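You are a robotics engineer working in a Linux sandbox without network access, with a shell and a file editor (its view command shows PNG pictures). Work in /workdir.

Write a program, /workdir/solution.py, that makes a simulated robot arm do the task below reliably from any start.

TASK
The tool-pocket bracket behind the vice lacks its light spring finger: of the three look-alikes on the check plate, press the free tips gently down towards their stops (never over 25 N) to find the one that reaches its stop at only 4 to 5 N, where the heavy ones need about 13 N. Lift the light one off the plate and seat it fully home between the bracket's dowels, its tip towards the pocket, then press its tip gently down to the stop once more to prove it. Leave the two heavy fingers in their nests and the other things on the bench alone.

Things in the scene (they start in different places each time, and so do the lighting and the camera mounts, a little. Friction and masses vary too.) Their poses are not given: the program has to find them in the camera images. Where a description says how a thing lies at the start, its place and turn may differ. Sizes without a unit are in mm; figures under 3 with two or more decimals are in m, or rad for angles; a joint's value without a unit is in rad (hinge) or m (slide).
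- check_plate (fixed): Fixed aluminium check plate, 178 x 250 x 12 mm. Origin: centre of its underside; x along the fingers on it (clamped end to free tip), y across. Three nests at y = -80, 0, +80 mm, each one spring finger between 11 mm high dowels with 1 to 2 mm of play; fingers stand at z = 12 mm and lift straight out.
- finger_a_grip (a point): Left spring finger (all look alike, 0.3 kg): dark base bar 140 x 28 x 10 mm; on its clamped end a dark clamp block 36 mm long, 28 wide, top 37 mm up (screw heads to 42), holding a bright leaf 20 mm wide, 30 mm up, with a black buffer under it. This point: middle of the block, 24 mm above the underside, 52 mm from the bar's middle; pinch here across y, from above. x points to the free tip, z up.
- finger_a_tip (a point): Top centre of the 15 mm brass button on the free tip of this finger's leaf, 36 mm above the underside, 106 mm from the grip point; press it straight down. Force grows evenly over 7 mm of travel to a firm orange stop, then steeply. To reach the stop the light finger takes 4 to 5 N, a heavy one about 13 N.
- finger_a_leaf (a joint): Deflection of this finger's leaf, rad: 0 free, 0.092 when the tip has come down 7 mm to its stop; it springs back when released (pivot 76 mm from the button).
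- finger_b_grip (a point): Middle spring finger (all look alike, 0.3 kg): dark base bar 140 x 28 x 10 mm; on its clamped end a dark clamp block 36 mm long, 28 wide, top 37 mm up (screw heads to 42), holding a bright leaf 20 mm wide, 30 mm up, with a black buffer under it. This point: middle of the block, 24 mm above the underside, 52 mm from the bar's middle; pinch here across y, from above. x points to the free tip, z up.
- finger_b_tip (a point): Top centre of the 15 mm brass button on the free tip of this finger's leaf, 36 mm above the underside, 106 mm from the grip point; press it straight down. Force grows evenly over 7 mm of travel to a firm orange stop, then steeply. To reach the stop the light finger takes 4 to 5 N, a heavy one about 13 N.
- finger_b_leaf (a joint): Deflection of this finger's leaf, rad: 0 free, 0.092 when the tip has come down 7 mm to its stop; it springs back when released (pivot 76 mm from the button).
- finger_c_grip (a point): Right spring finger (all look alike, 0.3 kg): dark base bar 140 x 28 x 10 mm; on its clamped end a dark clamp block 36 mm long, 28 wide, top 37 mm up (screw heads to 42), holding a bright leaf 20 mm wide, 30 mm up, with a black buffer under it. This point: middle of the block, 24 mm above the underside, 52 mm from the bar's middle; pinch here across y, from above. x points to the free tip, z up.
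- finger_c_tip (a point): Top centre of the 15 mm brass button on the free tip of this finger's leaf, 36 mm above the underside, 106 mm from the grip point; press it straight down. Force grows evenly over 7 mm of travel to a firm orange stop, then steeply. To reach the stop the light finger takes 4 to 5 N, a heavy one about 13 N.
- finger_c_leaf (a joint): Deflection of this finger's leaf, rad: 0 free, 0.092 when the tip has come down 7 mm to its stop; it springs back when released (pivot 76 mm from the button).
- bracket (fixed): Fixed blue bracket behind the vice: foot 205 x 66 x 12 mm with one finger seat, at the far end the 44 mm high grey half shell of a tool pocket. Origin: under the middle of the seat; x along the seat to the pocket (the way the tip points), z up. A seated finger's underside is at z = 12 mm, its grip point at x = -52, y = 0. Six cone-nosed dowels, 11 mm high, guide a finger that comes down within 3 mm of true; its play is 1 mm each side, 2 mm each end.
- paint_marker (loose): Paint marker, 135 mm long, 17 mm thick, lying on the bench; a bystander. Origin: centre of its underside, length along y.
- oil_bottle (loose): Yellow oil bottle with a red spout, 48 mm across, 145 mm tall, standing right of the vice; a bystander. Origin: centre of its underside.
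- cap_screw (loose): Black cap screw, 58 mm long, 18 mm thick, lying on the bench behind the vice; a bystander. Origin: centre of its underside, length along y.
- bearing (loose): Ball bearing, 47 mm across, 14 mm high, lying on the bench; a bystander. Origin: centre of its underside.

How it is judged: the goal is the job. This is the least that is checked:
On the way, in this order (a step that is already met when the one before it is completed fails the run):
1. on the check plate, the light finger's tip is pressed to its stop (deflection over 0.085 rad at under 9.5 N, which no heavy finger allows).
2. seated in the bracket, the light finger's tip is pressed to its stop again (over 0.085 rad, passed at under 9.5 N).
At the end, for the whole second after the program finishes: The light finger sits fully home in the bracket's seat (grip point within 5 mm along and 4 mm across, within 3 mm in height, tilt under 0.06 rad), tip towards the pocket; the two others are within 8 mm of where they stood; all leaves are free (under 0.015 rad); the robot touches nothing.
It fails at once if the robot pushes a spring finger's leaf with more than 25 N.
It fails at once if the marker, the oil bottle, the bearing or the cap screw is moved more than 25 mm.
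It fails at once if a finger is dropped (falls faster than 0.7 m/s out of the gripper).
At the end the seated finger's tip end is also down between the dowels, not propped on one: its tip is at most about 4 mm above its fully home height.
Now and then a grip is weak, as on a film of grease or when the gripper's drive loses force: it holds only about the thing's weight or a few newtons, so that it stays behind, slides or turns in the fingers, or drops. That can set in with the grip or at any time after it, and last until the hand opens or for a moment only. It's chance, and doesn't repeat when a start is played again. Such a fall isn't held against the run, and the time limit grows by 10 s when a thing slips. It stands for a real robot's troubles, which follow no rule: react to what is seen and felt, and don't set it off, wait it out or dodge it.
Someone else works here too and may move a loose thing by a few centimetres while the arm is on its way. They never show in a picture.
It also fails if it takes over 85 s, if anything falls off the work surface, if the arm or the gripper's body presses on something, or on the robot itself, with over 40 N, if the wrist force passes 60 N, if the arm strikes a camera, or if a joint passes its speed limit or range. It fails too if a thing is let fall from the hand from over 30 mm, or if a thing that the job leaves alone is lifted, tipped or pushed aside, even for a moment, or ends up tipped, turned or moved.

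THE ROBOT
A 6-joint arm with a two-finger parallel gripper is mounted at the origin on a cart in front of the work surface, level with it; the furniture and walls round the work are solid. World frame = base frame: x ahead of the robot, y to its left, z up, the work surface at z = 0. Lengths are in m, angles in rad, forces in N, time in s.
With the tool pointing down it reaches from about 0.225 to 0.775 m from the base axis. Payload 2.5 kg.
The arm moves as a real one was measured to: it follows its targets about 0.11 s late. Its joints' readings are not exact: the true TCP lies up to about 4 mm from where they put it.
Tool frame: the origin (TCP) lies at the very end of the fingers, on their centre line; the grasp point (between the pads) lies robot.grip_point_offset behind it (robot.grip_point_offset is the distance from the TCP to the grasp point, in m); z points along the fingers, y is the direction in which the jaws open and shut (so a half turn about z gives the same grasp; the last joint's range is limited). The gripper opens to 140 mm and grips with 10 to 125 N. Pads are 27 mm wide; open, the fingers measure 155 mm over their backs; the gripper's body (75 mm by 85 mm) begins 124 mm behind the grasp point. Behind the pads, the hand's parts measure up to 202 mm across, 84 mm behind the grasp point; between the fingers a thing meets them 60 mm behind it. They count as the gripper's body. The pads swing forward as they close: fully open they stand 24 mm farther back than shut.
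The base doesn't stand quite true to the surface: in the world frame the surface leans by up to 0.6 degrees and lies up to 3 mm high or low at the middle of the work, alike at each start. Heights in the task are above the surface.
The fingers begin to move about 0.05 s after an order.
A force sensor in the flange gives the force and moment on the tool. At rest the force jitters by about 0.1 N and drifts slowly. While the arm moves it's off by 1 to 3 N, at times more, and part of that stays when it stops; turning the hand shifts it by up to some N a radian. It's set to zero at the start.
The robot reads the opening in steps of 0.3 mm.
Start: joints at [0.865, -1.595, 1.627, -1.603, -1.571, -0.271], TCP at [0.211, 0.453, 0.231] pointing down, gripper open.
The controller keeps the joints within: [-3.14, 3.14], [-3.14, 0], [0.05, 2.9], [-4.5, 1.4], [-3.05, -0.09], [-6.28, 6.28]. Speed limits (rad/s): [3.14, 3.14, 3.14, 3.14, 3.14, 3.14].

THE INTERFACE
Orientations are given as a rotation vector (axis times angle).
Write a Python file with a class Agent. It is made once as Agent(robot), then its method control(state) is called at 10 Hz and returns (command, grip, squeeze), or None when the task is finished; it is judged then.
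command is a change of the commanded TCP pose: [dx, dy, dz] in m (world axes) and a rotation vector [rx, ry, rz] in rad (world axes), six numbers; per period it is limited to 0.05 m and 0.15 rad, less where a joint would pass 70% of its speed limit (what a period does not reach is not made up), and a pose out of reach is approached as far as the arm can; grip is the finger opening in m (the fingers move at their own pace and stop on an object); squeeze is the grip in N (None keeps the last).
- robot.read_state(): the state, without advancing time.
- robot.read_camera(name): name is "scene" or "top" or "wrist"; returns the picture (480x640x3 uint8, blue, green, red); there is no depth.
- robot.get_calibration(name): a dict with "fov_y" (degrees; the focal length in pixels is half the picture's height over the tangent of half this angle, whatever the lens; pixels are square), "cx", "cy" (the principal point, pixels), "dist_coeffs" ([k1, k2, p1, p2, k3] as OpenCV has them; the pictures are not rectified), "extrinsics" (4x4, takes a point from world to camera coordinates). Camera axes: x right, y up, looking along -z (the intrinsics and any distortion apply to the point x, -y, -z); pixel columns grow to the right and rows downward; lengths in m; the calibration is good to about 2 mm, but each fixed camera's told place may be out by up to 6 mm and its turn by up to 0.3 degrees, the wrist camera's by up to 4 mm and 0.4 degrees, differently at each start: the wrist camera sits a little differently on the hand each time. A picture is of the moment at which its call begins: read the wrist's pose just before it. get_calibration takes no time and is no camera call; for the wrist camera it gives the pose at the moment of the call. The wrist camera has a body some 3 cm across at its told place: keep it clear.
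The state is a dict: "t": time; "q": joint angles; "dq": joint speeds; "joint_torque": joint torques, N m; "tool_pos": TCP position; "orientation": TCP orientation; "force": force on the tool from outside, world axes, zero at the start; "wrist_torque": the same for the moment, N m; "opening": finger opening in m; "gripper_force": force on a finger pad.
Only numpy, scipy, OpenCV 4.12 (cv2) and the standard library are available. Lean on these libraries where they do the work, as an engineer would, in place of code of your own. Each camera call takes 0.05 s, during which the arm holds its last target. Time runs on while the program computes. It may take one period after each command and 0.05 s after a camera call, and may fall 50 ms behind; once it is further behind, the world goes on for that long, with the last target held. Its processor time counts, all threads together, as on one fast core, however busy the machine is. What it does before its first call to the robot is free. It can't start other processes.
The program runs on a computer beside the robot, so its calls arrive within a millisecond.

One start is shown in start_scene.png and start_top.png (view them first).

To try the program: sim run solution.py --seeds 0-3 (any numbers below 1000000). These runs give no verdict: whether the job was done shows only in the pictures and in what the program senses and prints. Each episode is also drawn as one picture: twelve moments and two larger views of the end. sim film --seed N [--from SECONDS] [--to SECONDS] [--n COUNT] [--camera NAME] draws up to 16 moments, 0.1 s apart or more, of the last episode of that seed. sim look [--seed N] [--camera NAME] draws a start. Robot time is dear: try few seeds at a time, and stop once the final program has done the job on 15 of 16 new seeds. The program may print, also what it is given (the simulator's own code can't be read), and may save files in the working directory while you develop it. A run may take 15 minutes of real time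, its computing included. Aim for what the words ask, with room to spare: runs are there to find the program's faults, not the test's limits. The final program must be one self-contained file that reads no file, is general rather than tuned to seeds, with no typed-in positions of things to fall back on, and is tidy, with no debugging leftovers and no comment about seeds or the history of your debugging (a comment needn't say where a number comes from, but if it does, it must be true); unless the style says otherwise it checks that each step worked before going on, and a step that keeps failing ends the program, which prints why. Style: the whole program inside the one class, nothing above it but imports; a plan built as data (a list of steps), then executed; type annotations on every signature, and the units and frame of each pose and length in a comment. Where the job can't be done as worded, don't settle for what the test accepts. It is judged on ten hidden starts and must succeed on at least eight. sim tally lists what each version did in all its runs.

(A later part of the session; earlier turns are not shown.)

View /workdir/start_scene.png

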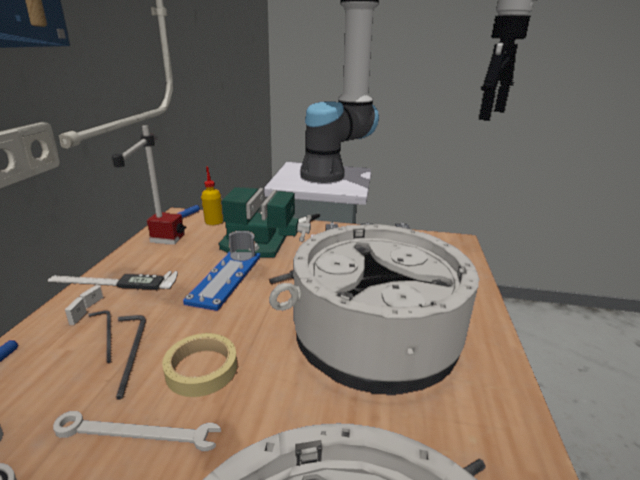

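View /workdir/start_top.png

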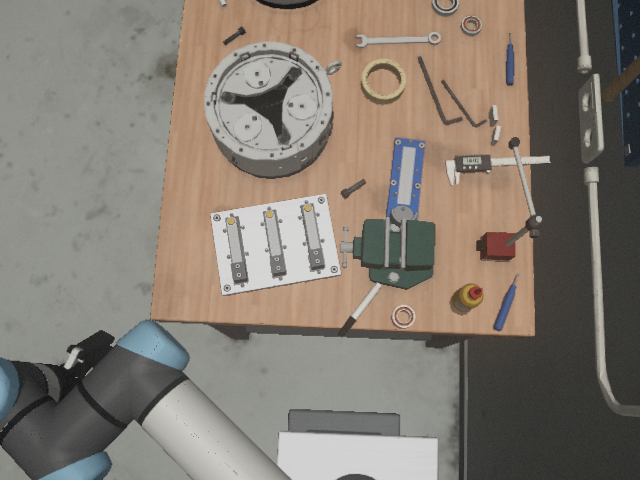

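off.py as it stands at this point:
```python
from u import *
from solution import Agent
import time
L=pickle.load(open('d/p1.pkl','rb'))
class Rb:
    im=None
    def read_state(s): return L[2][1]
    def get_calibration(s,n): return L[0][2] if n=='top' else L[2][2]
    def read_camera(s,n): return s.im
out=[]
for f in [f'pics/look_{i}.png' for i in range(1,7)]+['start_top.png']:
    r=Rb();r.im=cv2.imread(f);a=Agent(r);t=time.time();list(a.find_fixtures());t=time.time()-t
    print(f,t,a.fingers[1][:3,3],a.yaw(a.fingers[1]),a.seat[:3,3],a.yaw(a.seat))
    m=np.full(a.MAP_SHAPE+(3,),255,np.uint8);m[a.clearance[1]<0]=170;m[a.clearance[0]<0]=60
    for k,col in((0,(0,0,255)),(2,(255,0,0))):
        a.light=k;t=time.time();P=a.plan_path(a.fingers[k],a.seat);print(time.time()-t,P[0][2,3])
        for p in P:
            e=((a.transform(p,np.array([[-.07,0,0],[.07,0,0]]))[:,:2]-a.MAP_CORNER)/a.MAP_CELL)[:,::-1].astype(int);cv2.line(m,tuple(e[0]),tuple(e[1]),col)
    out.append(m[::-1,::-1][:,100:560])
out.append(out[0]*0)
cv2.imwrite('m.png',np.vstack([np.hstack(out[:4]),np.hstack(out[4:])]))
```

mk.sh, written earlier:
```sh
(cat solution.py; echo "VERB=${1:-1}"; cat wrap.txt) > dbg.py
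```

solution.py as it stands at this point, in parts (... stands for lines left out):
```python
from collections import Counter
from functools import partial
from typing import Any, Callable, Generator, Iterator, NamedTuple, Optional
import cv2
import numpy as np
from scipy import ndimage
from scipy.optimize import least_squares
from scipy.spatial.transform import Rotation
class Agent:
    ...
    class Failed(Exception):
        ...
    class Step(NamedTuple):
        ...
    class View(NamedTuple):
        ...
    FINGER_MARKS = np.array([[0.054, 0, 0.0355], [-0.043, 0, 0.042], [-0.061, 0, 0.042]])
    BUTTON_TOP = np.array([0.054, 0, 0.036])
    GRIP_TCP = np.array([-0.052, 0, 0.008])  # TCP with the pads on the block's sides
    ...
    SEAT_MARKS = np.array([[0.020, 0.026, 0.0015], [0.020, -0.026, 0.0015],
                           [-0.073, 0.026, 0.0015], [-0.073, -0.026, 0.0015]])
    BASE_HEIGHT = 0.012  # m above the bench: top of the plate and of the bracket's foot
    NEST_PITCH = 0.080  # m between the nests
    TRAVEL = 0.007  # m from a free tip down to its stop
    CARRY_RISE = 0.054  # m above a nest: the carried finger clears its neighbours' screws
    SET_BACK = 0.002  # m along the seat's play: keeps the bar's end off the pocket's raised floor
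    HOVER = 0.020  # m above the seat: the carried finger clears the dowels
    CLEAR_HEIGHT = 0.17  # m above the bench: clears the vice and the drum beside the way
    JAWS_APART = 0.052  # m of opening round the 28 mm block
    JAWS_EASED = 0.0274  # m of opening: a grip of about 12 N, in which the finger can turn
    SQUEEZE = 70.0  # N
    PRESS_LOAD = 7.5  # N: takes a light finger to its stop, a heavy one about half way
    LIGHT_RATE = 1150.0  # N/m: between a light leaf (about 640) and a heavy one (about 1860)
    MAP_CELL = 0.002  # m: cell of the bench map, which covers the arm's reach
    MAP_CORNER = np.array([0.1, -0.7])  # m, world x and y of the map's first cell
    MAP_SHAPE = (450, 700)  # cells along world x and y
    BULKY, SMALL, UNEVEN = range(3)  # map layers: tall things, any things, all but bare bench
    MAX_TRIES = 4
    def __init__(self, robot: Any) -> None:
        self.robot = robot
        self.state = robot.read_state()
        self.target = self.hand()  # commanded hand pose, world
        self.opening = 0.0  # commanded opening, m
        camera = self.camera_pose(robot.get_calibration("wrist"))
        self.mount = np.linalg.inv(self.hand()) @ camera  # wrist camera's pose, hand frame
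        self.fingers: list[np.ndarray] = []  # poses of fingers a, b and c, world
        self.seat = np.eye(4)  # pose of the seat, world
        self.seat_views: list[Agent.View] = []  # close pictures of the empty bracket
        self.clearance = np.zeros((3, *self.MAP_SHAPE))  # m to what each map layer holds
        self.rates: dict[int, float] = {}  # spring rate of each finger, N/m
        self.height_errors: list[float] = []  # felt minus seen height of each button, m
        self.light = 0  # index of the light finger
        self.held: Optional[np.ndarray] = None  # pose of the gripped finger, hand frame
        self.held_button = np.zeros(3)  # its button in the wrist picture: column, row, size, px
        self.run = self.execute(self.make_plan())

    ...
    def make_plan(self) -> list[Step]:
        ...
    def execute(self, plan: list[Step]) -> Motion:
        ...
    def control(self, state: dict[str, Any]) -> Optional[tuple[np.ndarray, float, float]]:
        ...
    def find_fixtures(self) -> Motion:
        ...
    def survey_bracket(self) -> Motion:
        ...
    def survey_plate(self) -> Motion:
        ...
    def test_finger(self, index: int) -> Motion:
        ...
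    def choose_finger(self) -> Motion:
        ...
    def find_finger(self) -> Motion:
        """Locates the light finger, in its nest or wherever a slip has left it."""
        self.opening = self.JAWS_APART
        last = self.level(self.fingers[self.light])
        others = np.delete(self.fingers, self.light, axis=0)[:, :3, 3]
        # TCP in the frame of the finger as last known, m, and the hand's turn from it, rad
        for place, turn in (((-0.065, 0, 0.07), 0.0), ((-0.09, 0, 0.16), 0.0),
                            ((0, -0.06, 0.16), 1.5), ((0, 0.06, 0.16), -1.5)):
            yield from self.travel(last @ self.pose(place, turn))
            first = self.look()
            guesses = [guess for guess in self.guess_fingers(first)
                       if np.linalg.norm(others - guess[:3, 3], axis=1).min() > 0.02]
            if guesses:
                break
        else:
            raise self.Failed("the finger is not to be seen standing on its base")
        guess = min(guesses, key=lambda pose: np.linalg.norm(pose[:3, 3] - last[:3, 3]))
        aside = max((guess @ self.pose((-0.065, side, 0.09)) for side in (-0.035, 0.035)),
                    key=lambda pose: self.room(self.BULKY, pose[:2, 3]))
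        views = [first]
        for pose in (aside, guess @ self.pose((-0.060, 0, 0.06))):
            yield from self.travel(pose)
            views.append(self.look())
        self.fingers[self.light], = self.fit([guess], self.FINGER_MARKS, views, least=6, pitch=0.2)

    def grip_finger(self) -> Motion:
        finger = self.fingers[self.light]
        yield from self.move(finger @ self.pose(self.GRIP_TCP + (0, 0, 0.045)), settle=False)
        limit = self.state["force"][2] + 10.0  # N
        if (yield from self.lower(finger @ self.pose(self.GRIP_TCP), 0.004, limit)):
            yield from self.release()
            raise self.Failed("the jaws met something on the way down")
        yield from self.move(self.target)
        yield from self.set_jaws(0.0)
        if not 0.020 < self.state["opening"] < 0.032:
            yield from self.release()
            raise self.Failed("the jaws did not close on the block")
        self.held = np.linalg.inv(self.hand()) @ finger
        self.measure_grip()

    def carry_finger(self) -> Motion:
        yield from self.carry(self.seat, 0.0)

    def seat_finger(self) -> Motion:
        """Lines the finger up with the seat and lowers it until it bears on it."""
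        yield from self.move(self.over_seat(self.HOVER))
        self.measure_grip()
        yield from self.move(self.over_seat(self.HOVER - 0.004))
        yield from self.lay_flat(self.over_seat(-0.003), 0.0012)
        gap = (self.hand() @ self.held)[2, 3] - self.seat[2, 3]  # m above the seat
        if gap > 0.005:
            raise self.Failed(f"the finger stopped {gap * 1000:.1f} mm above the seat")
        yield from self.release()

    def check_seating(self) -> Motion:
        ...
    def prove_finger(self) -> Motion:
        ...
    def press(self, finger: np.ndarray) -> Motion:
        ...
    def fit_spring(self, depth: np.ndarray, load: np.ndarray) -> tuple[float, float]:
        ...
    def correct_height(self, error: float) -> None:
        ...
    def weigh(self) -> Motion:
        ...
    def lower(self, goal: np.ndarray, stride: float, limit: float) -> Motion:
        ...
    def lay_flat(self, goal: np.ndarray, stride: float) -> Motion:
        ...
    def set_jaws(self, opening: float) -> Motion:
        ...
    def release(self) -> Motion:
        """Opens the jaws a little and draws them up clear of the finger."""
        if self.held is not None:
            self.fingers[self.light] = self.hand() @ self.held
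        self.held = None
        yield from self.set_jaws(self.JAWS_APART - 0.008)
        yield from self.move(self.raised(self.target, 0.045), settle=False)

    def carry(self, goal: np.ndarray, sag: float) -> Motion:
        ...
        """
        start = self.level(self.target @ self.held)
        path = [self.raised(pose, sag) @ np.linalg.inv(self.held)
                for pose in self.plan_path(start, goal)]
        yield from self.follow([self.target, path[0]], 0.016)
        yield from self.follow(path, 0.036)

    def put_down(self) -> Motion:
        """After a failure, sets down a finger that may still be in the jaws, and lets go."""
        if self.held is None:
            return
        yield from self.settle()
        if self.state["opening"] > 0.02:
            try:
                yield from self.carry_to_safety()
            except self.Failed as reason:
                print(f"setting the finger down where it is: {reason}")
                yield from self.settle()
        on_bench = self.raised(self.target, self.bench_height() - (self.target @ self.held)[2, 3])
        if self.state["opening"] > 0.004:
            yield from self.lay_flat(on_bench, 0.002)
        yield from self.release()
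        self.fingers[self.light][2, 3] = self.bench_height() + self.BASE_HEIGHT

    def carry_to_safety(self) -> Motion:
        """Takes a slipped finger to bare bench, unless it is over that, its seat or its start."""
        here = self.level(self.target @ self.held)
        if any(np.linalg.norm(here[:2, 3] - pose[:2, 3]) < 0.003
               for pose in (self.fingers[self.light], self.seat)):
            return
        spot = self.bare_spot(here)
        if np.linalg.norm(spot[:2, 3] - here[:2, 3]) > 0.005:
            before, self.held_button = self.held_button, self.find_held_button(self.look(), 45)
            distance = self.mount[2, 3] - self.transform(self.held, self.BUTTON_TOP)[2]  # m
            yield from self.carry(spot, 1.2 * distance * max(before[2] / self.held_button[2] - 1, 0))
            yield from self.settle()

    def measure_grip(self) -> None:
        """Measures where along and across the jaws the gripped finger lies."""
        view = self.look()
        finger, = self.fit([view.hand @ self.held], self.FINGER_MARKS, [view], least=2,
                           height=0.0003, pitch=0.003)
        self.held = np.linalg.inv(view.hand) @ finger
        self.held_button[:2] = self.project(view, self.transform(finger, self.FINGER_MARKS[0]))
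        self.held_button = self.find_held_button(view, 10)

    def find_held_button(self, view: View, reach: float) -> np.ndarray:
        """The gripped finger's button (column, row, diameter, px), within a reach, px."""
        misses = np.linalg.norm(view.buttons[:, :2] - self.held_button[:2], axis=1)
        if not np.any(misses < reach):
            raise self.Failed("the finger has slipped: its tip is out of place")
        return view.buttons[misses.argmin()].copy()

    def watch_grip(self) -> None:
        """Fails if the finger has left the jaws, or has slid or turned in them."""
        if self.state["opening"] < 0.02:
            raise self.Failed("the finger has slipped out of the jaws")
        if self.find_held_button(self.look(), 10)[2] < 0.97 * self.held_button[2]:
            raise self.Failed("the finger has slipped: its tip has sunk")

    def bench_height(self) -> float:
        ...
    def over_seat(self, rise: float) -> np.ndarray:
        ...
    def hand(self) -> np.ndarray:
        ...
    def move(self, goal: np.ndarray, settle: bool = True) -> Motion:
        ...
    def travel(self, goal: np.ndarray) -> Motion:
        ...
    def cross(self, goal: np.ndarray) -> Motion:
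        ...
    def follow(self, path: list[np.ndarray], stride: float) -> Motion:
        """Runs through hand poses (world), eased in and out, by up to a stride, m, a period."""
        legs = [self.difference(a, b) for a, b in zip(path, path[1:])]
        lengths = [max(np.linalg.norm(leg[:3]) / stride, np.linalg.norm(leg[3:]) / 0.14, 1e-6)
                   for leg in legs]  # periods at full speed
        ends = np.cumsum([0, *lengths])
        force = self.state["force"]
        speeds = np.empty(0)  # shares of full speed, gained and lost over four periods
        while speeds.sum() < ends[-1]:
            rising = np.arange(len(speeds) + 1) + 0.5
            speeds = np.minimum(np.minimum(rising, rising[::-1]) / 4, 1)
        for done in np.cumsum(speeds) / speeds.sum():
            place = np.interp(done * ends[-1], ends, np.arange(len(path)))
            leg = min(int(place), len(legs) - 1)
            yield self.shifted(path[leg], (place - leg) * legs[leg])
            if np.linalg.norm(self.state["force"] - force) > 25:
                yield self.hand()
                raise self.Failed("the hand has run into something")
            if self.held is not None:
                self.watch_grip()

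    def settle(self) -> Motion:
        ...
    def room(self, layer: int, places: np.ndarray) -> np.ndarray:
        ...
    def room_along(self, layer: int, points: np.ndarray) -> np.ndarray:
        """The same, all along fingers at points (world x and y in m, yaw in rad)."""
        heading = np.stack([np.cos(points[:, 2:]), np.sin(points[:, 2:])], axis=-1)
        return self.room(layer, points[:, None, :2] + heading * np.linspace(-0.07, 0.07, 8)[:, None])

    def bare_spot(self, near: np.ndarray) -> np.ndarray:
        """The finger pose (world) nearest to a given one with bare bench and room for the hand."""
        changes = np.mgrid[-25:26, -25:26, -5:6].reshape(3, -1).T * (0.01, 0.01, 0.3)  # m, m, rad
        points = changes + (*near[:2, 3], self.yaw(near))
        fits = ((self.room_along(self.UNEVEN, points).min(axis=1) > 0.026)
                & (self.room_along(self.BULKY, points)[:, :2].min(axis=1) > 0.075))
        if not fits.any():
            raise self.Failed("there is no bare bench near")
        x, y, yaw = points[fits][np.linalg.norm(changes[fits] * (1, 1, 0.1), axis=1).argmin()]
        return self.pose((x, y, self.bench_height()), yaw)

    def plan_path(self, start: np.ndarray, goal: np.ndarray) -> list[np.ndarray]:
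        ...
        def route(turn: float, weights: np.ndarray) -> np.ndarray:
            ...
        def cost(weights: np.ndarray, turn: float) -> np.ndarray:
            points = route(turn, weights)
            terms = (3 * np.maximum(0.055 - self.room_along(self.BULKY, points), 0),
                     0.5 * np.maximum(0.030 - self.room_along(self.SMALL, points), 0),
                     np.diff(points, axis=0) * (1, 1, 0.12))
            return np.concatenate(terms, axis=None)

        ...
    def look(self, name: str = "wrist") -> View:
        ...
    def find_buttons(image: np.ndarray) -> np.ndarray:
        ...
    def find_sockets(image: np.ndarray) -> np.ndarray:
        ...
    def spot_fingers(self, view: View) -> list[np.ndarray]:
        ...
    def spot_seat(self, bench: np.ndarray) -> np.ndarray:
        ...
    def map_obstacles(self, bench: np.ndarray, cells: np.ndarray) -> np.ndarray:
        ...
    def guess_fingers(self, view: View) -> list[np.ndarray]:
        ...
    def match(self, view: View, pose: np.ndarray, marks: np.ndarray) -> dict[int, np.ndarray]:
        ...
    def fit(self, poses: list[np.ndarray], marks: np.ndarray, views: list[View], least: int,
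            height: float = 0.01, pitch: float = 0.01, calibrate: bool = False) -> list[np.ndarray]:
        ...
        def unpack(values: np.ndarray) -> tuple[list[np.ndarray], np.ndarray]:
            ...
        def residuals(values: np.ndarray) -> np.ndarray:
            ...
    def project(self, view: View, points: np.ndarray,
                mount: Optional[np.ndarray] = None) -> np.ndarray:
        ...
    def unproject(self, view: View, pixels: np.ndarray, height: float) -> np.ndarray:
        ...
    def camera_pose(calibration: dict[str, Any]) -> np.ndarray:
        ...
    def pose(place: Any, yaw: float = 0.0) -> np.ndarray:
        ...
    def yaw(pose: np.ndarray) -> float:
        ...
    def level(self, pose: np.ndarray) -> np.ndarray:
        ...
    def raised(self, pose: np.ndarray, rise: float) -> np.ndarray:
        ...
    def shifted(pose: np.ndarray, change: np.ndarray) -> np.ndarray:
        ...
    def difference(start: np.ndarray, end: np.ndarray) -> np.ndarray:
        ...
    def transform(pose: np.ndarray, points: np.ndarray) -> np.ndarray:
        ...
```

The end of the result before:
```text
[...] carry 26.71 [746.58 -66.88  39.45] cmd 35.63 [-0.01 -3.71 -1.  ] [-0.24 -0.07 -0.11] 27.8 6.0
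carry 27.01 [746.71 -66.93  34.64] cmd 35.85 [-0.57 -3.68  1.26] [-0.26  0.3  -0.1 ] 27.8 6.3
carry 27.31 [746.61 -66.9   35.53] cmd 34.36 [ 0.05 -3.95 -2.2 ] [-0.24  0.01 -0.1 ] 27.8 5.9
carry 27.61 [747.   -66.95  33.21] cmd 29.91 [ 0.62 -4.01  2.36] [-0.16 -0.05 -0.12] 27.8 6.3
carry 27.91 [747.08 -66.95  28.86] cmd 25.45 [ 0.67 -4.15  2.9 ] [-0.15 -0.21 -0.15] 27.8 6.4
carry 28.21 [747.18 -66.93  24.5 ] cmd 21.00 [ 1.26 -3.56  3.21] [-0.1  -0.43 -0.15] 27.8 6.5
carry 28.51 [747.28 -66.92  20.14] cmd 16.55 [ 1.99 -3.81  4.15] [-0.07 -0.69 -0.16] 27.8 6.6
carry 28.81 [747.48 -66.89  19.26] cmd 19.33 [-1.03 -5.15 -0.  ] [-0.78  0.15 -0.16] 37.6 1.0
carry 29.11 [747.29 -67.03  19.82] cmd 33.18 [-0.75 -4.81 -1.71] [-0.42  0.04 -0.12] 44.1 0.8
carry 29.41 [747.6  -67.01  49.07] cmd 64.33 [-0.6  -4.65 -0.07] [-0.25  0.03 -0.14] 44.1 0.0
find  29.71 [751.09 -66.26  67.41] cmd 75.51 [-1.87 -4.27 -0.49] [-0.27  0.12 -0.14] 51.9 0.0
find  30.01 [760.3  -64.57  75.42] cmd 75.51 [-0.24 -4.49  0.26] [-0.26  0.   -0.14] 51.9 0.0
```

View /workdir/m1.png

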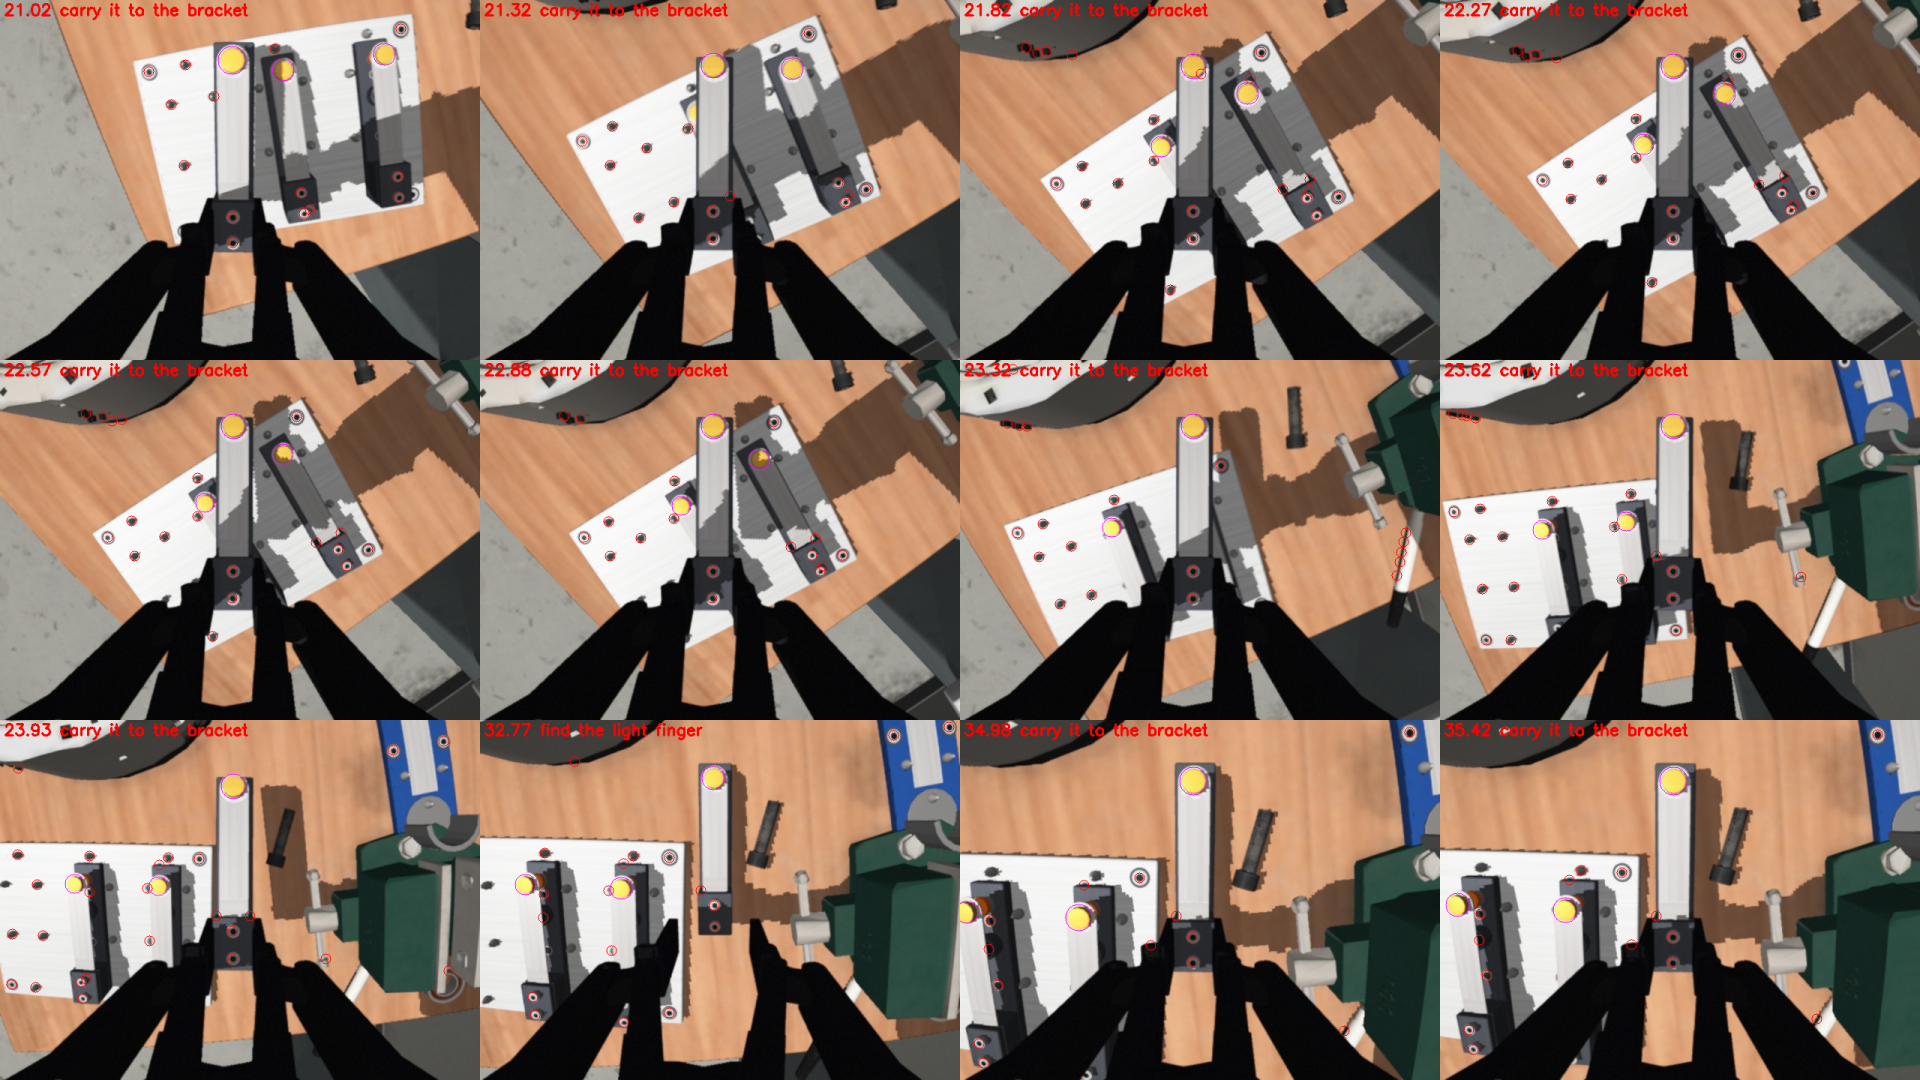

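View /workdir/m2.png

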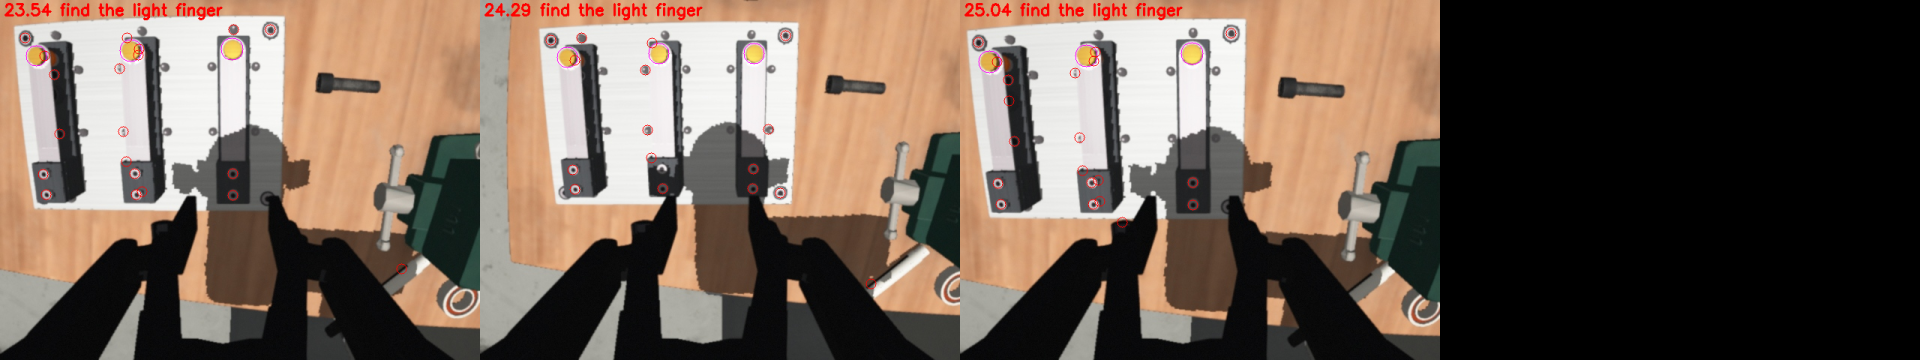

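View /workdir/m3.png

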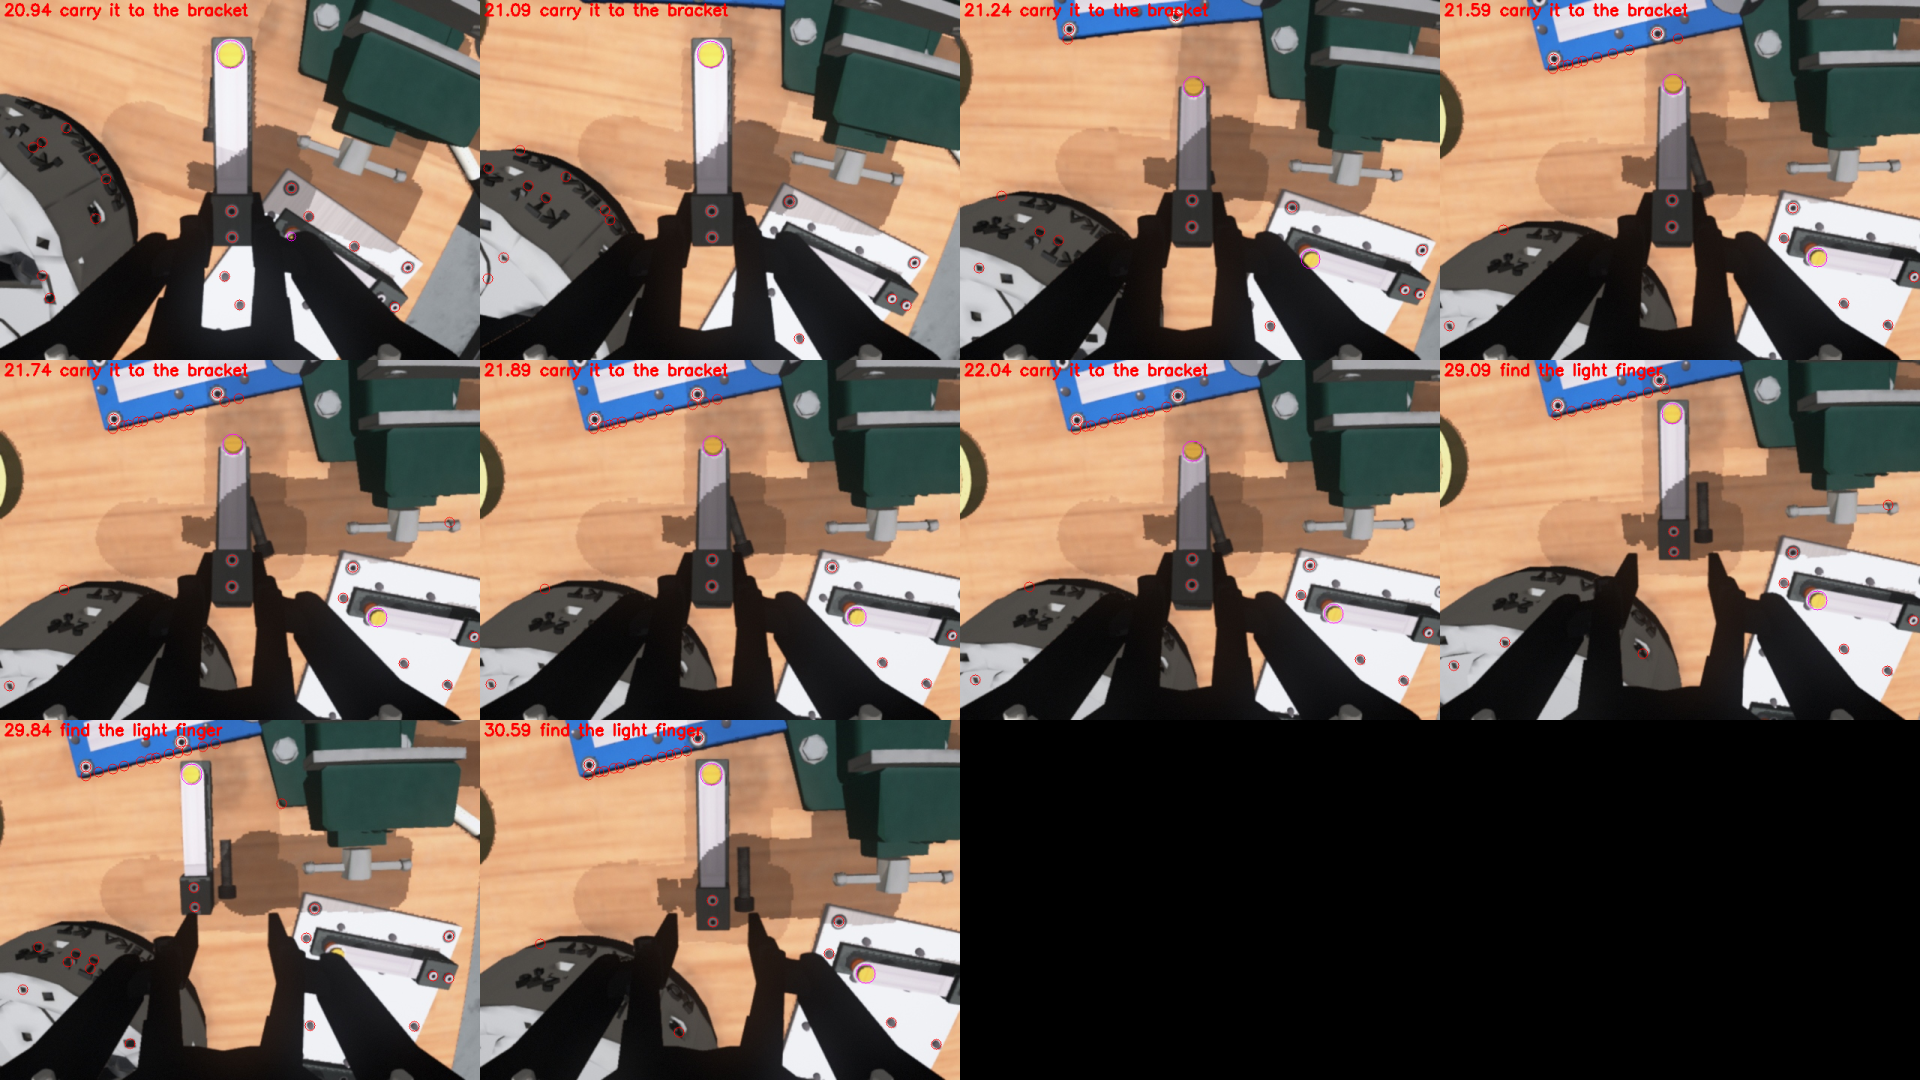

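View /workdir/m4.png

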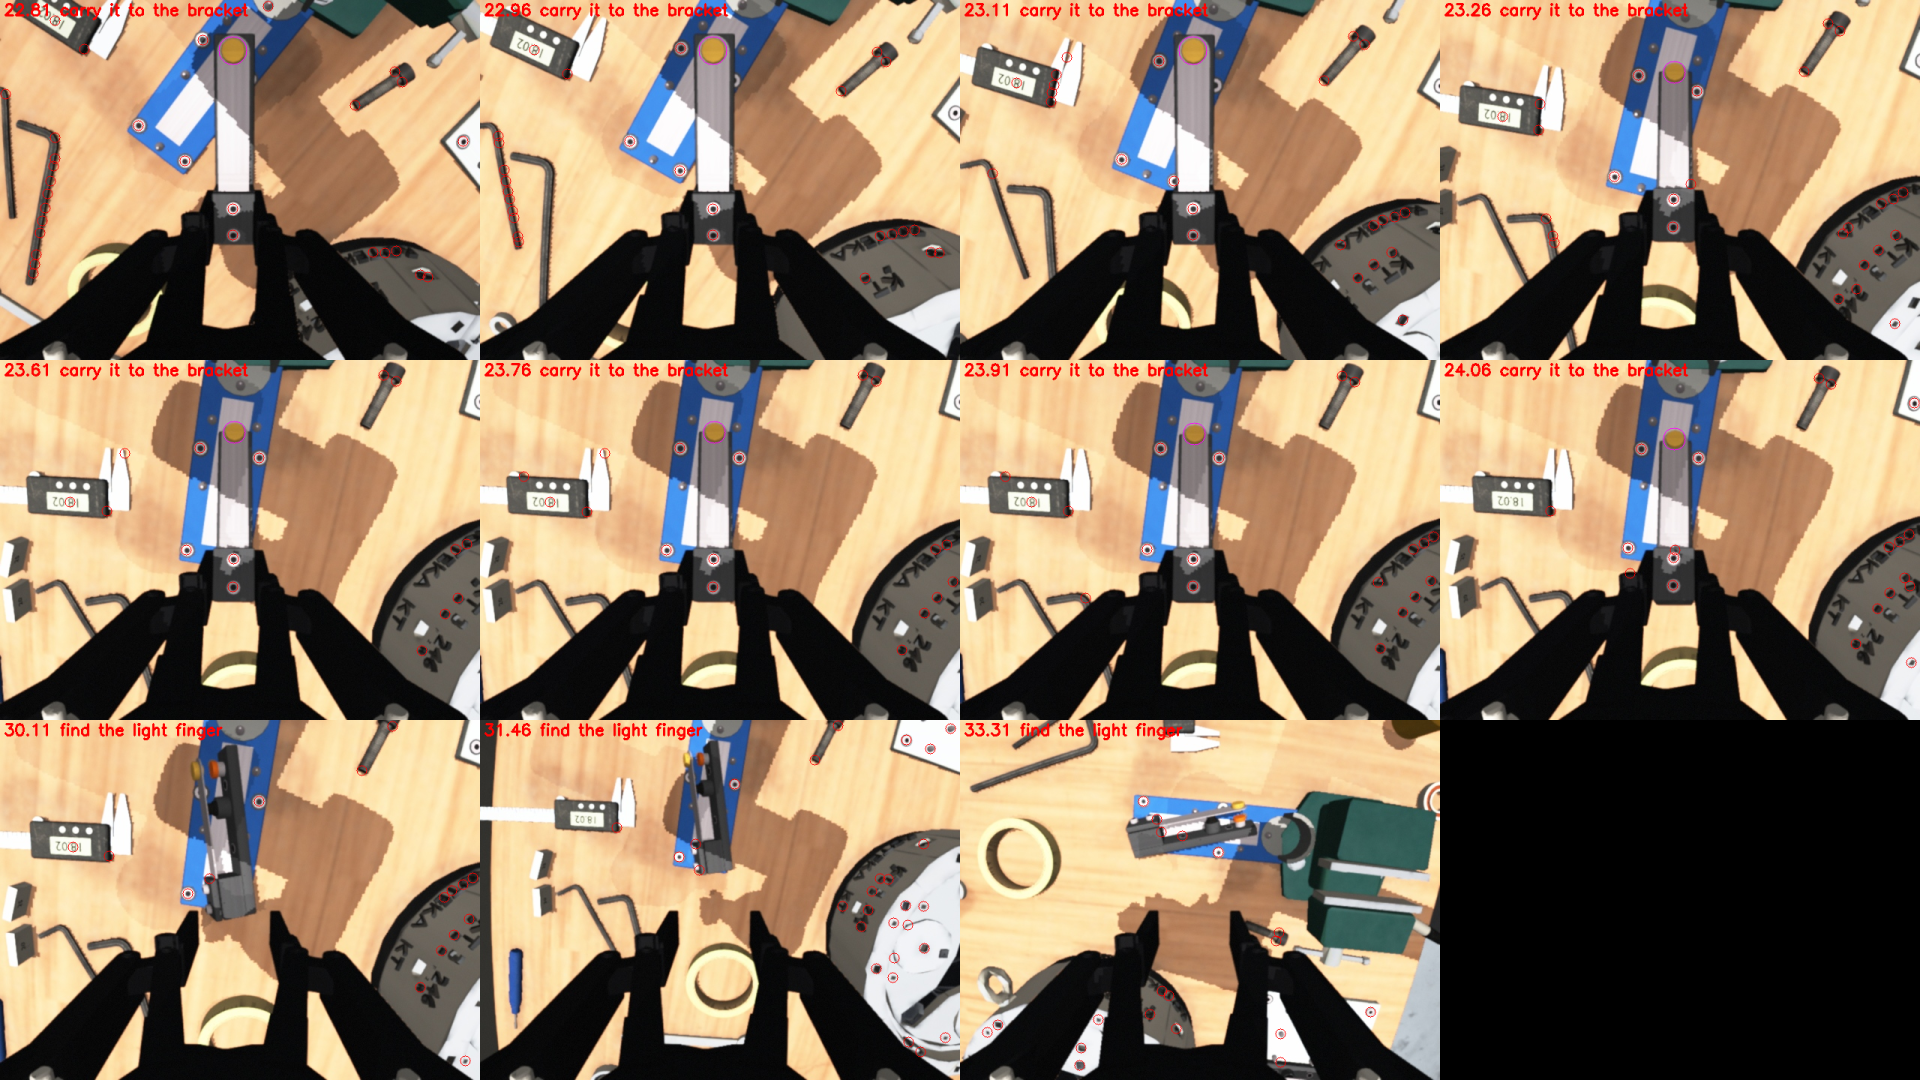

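```bash
cd /workdir; python3 - <<'E'
exec(open('ed.py').read())
block("    def grip_finger","    def carry_finger",'''    def grip_finger(self) -> Motion:
        """Pinches the block; higher up if it stands on the bench, clear of low things beside it."""
        finger = self.fingers[self.light]
        if self.room(self.BULKY, self.transform(finger, self.GRIP_TCP)[:2]) < 0.045:
            raise self.Failed("the finger is too near a tall thing for the hand")
        grip = finger @ self.pose(self.GRIP_TCP)
        self.opening = self.JAWS_AJAR
        yield from self.move(self.raised(grip, 0.055), settle=False)
        limit = self.state["force"][2] + 9.0  # N
        on_bench = finger[2, 3] < self.bench_height() + 0.007
        if not (yield from self.lower(self.raised(grip, 0.024), 0.003, limit)):
            yield from self.lower(self.raised(grip, 0.013 if on_bench else 0.0), 0.002, limit)
        if self.target[2, 3] > grip[2, 3] + 0.018:
            yield from self.release()
            raise self.Failed("the jaws met something on the way down")
        yield from self.settle()
        yield from self.set_jaws(0.0)
        if not 0.020 < self.state["opening"] < 0.032:
            yield from self.release()
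            raise self.Failed("the jaws did not close on the block")
        self.held = np.linalg.inv(self.hand()) @ finger
        self.measure_grip()

''')
rep('''    JAWS_APART = 0.052  # m of opening round the 28 mm block
''','''    JAWS_APART = 0.052  # m of opening: the camera sees a finger's block between the jaws
    JAWS_AJAR = 0.043  # m of opening: round the 28 mm block
''')
rep("self.set_jaws(self.JAWS_APART - 0.008)","self.set_jaws(self.JAWS_AJAR)")
rep("(-0.065, side, 0.09)","(-0.065, side, 0.10)")
rep("(-0.060, 0, 0.06))):","(-0.065, 0, 0.075))):")
rep("(((-0.065, 0, 0.07), 0.0)","(((-0.07, 0, 0.08), 0.0)")
block("    def put_down","    def measure_grip",'''    def put_down(self) -> Motion:
        """After a failure, sets down a finger that may still be in the jaws, and lets go.

        If the grip is too weak to take it to even ground, the finger is rested on what is below
        and gripped afresh, with the jaws kept too close for it to topple.
        """
        if self.held is None:
            return
        for renew in (True, False):
            yield from self.settle()
            try:
                yield from self.carry_to_even_ground()
                break
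            except self.Failed as reason:
                print(f"on the way to even ground: {reason}")
            if renew and self.state["opening"] > 0.02:
                yield from self.rest_finger()
                yield from self.set_jaws(0.036)
                yield from self.set_jaws(0.0)
        if self.state["opening"] > 0.004:
            yield from self.rest_finger()
        yield from self.release()
        self.fingers[self.light][2, 3] = self.bench_height() + self.BASE_HEIGHT

    def rest_finger(self) -> Motion:
        """Lowers the finger onto whatever is below it."""
        yield from self.settle()
        drop = (self.target @ self.held)[2, 3] - self.bench_height()  # m
        yield from self.lay_flat(self.raised(self.target, -drop), 0.0022)

    def carry_to_even_ground(self) -> Motion:
        """Takes a slipped finger to bare bench, unless it is over that, its seat or its start."""
        if self.state["opening"] < 0.02:
            raise self.Failed("the finger has left the jaws")
        here = self.level(self.target @ self.held)
        if any(np.linalg.norm(here[:2, 3] - pose[:2, 3]) < 0.004
               and abs(self.yaw(np.linalg.inv(pose) @ here)) < 0.04
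               for pose in (self.fingers[self.light], self.seat)):
            return
        spot = self.bare_spot(here)
        if np.allclose(spot[:2], here[:2]):
            return
        self.held_button = self.find_held_button(self.look(), 70)
        distance = self.mount[2, 3] - self.transform(self.held, self.BUTTON_TOP)[2]  # m
        sag = distance * max(self.level_size / self.held_button[2] - 1, 0)  # m
        yield from self.carry(spot, sag + 0.006)

''')
rep('''        self.held_button = self.find_held_button(view, 10)
''','''        self.held_button = self.find_held_button(view, 10)
        self.level_size = self.held_button[2]
''')
rep('''        self.run = ''','''        self.level_size = 0.0  # that button's size before any slip, px
        self.run = ''')
rep('''        force = self.state["force"]
        speeds''','''        limit = np.linalg.norm(self.state["force"]) + 25.0  # N
        speeds''')
rep('''np.linalg.norm(self.state["force"] - force) > 25:''','''np.linalg.norm(self.state["force"]) > limit:''')
rep('''        fits = ((self.room_along(self.UNEVEN, points).min(axis=1) > 0.026)
                & (self.room_along(self.BULKY, points)[:, :2].min(axis=1) > 0.075))
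''','''        bare, bulky = self.room_along(self.UNEVEN, points), self.room_along(self.BULKY, points)
        fits = (bare.min(axis=1) > 0.024) & (bare[:, 1] > 0.034) & (bulky[:, 1] > 0.08)
''')
rep('''"""The same, all along fingers at points (world x and y in m, yaw in rad)."""''','''"""The same for eight places along fingers at points (world x and y in m, yaw in rad).

        The second place is under the hand.
        """''')
rep('''            terms = (3 * np.maximum(0.055 - self.room_along(self.BULKY, points), 0),
''','''            bulky = self.room_along(self.BULKY, points)
            terms = (3 * np.maximum(0.050 - bulky, 0), 4 * np.maximum(0.090 - bulky[:, 1], 0),
''')
rep("0.5 * np.maximum(0.030","0.7 * np.maximum(0.030")
save()
E
sed -i 's/a.light=k;/a.light=k;/' off.py; python3 off.py >/dev/null
sed -i 's/if s.act\[2\]<0 or o>0.03/if s.act[2]<0 or o>0.032/' inj.txt
sh mk.sh 1; cat inj.txt >> dbg.py; cat >> dbg.py <<'E'
CASES={'842247':('a',(13,.0279,1)),'999129':('b',(19,.0277,999)),'603467':('c',(22,.030,2)),'866512':('c',(30,.0277,999))}
E
sim run dbg.py --seeds 2-5 | grep -v "fit [34]\|path cpu\|survey\|choose\|plate and"
```

View /workdir/m.png

```text
seed 2: ran (59.11 s, 0.31 s of it while the program computed)
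  peaks (forces smoothed over 0.04 s; joint_speed as a share of its limit): {'wrist_N': 22.77, 'joint_speed': 0.61}
  printed:
    tag 842247
    >> 8.9 test finger a
    finger a: 4.9 N to its stop
    >> 14.4 find the light finger
    >> 16.9 grip it
    >> 20.2 carry it to the bracket
    INJECT 21.96 [13, 0.0279, 1] [490.15 326.85  68.73]
    22.3 s: 'carry it to the bracket' failed: the finger has slipped: its tip is out of place
    on the way to even ground: the finger has slipped: its tip is out of place
    >> 35.5 find the light finger
    >> 37.8 grip it
    >> 40.4 carry it to the bracket
    >> 44.9 seat it
    >> 49.2 check the seating
    >> 50.8 prove it
    seated finger: 6.1 N to its stop
    >> 55.8 withdraw and check again
    Done at 57.8 s: finger a is seated and proved
    herr [1.5] seat [686.66 -73.05   7.81] fin-seat [-2.72  0.09  0.83  0.02  4.08  2.74]
seed 3: ran (58.03 s, 0.28 s of it while the program computed)
  peaks (forces smoothed over 0.04 s; joint_speed as a share of its limit): {'wrist_N': 9.2, 'joint_speed': 0.59}
  printed:
    tag 603467
    >> 8.8 test finger c
    finger c: 5.1 N to its stop
    >> 14.5 find the light finger
    >> 17.0 grip it
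    >> 20.1 carry it to the bracket
    INJECT 23.28 [22, 0.03, 2] [609.17  83.95  67.55]
    23.6 s: 'carry it to the bracket' failed: the finger has slipped: its tip is out of place
    on the way to even ground: the finger has left the jaws
    on the way to even ground: the finger has left the jaws
    >> 24.9 find the light finger
    31.5 s: 'find the light finger' failed: the finger is not to be seen standing on its base
    >> 31.5 find the light finger
    39.9 s: 'find the light finger' failed: the finger is not to be seen standing on its base
    >> 39.9 find the light finger
    48.3 s: 'find the light finger' failed: the finger is not to be seen standing on its base
    >> 48.3 find the light finger
    56.7 s: 'find the light finger' failed: the finger is not to be seen standing on its base
    Giving up: 'find the light finger' keeps failing: the finger is not to be seen standing on its base
    herr [-0.4] seat [ 692.73 -108.94    9.24] fin-seat [   29.64  -189.13    -3.72    -2.99     3.16 -1319.32]
seed 4: ran (59.49 s, 0.39 s of it while the program computed)
  peaks (forces smoothed over 0.04 s; joint_speed as a share of its limit): {'wrist_N': 20.95, 'joint_speed': 0.62}
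  printed:
    tag 999129
    >> 9.0 test finger b
    finger b: 5.2 N to its stop
    >> 13.7 find the light finger
    >> 16.2 grip it
    >> 19.5 carry it to the bracket
    INJECT 22.16 [19, 0.0277, 999] [588.67 104.72  67.01]
    22.5 s: 'carry it to the bracket' failed: the finger has slipped: its tip is out of place
    on the way to even ground: the finger has slipped: its tip is out of place
    >> 38.0 find the light finger
    >> 40.1 grip it
    >> 42.6 carry it to the bracket
    >> 45.2 seat it
    >> 49.4 check the seating
    >> 51.1 prove it
    seated finger: 4.5 N to its stop
    >> 56.1 withdraw and check again
    Done at 58.1 s: finger b is seated and proved
    herr [3.5] seat [686.86 -98.45   8.68] fin-seat [-2.7   0.19 -0.27 -0.02 12.56  0.66]
seed 5: ran (58.77 s, 0.42 s of it while the program computed)
  peaks (forces smoothed over 0.04 s; joint_speed as a share of its limit): {'wrist_N': 18.29, 'joint_speed': 0.6}
  printed:
    tag 866512
    >> 8.8 test finger c
    finger c: 4.8 N to its stop
    >> 14.3 find the light finger
    >> 16.8 grip it
    >> 20.1 carry it to the bracket
    INJECT 24.43 [30, 0.0277, 999] [741.44 -39.58  67.38]
    24.7 s: 'carry it to the bracket' failed: the finger has slipped: its tip is out of place
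    on the way to even ground: the finger has slipped: its tip has sunk
    >> 37.2 find the light finger
    >> 39.3 grip it
    >> 41.9 carry it to the bracket
    >> 44.4 seat it
    >> 48.7 check the seating
    >> 50.2 prove it
    seated finger: 6.8 N to its stop
    >> 55.4 withdraw and check again
    Done at 57.3 s: finger c is seated and proved
    herr [2.3] seat [684.45 -85.6    8.58] fin-seat [-2.66  0.32 -0.23  0.01  5.34  1.25]
seed 2 drawn, picture: /workdir/pics/film_19_2.png
seed 3 drawn, picture: /workdir/pics/film_19_3.png
seed 4 drawn, picture: /workdir/pics/film_19_4.png
seed 5 drawn, picture: /workdir/pics/film_19_5.png
4 run
```

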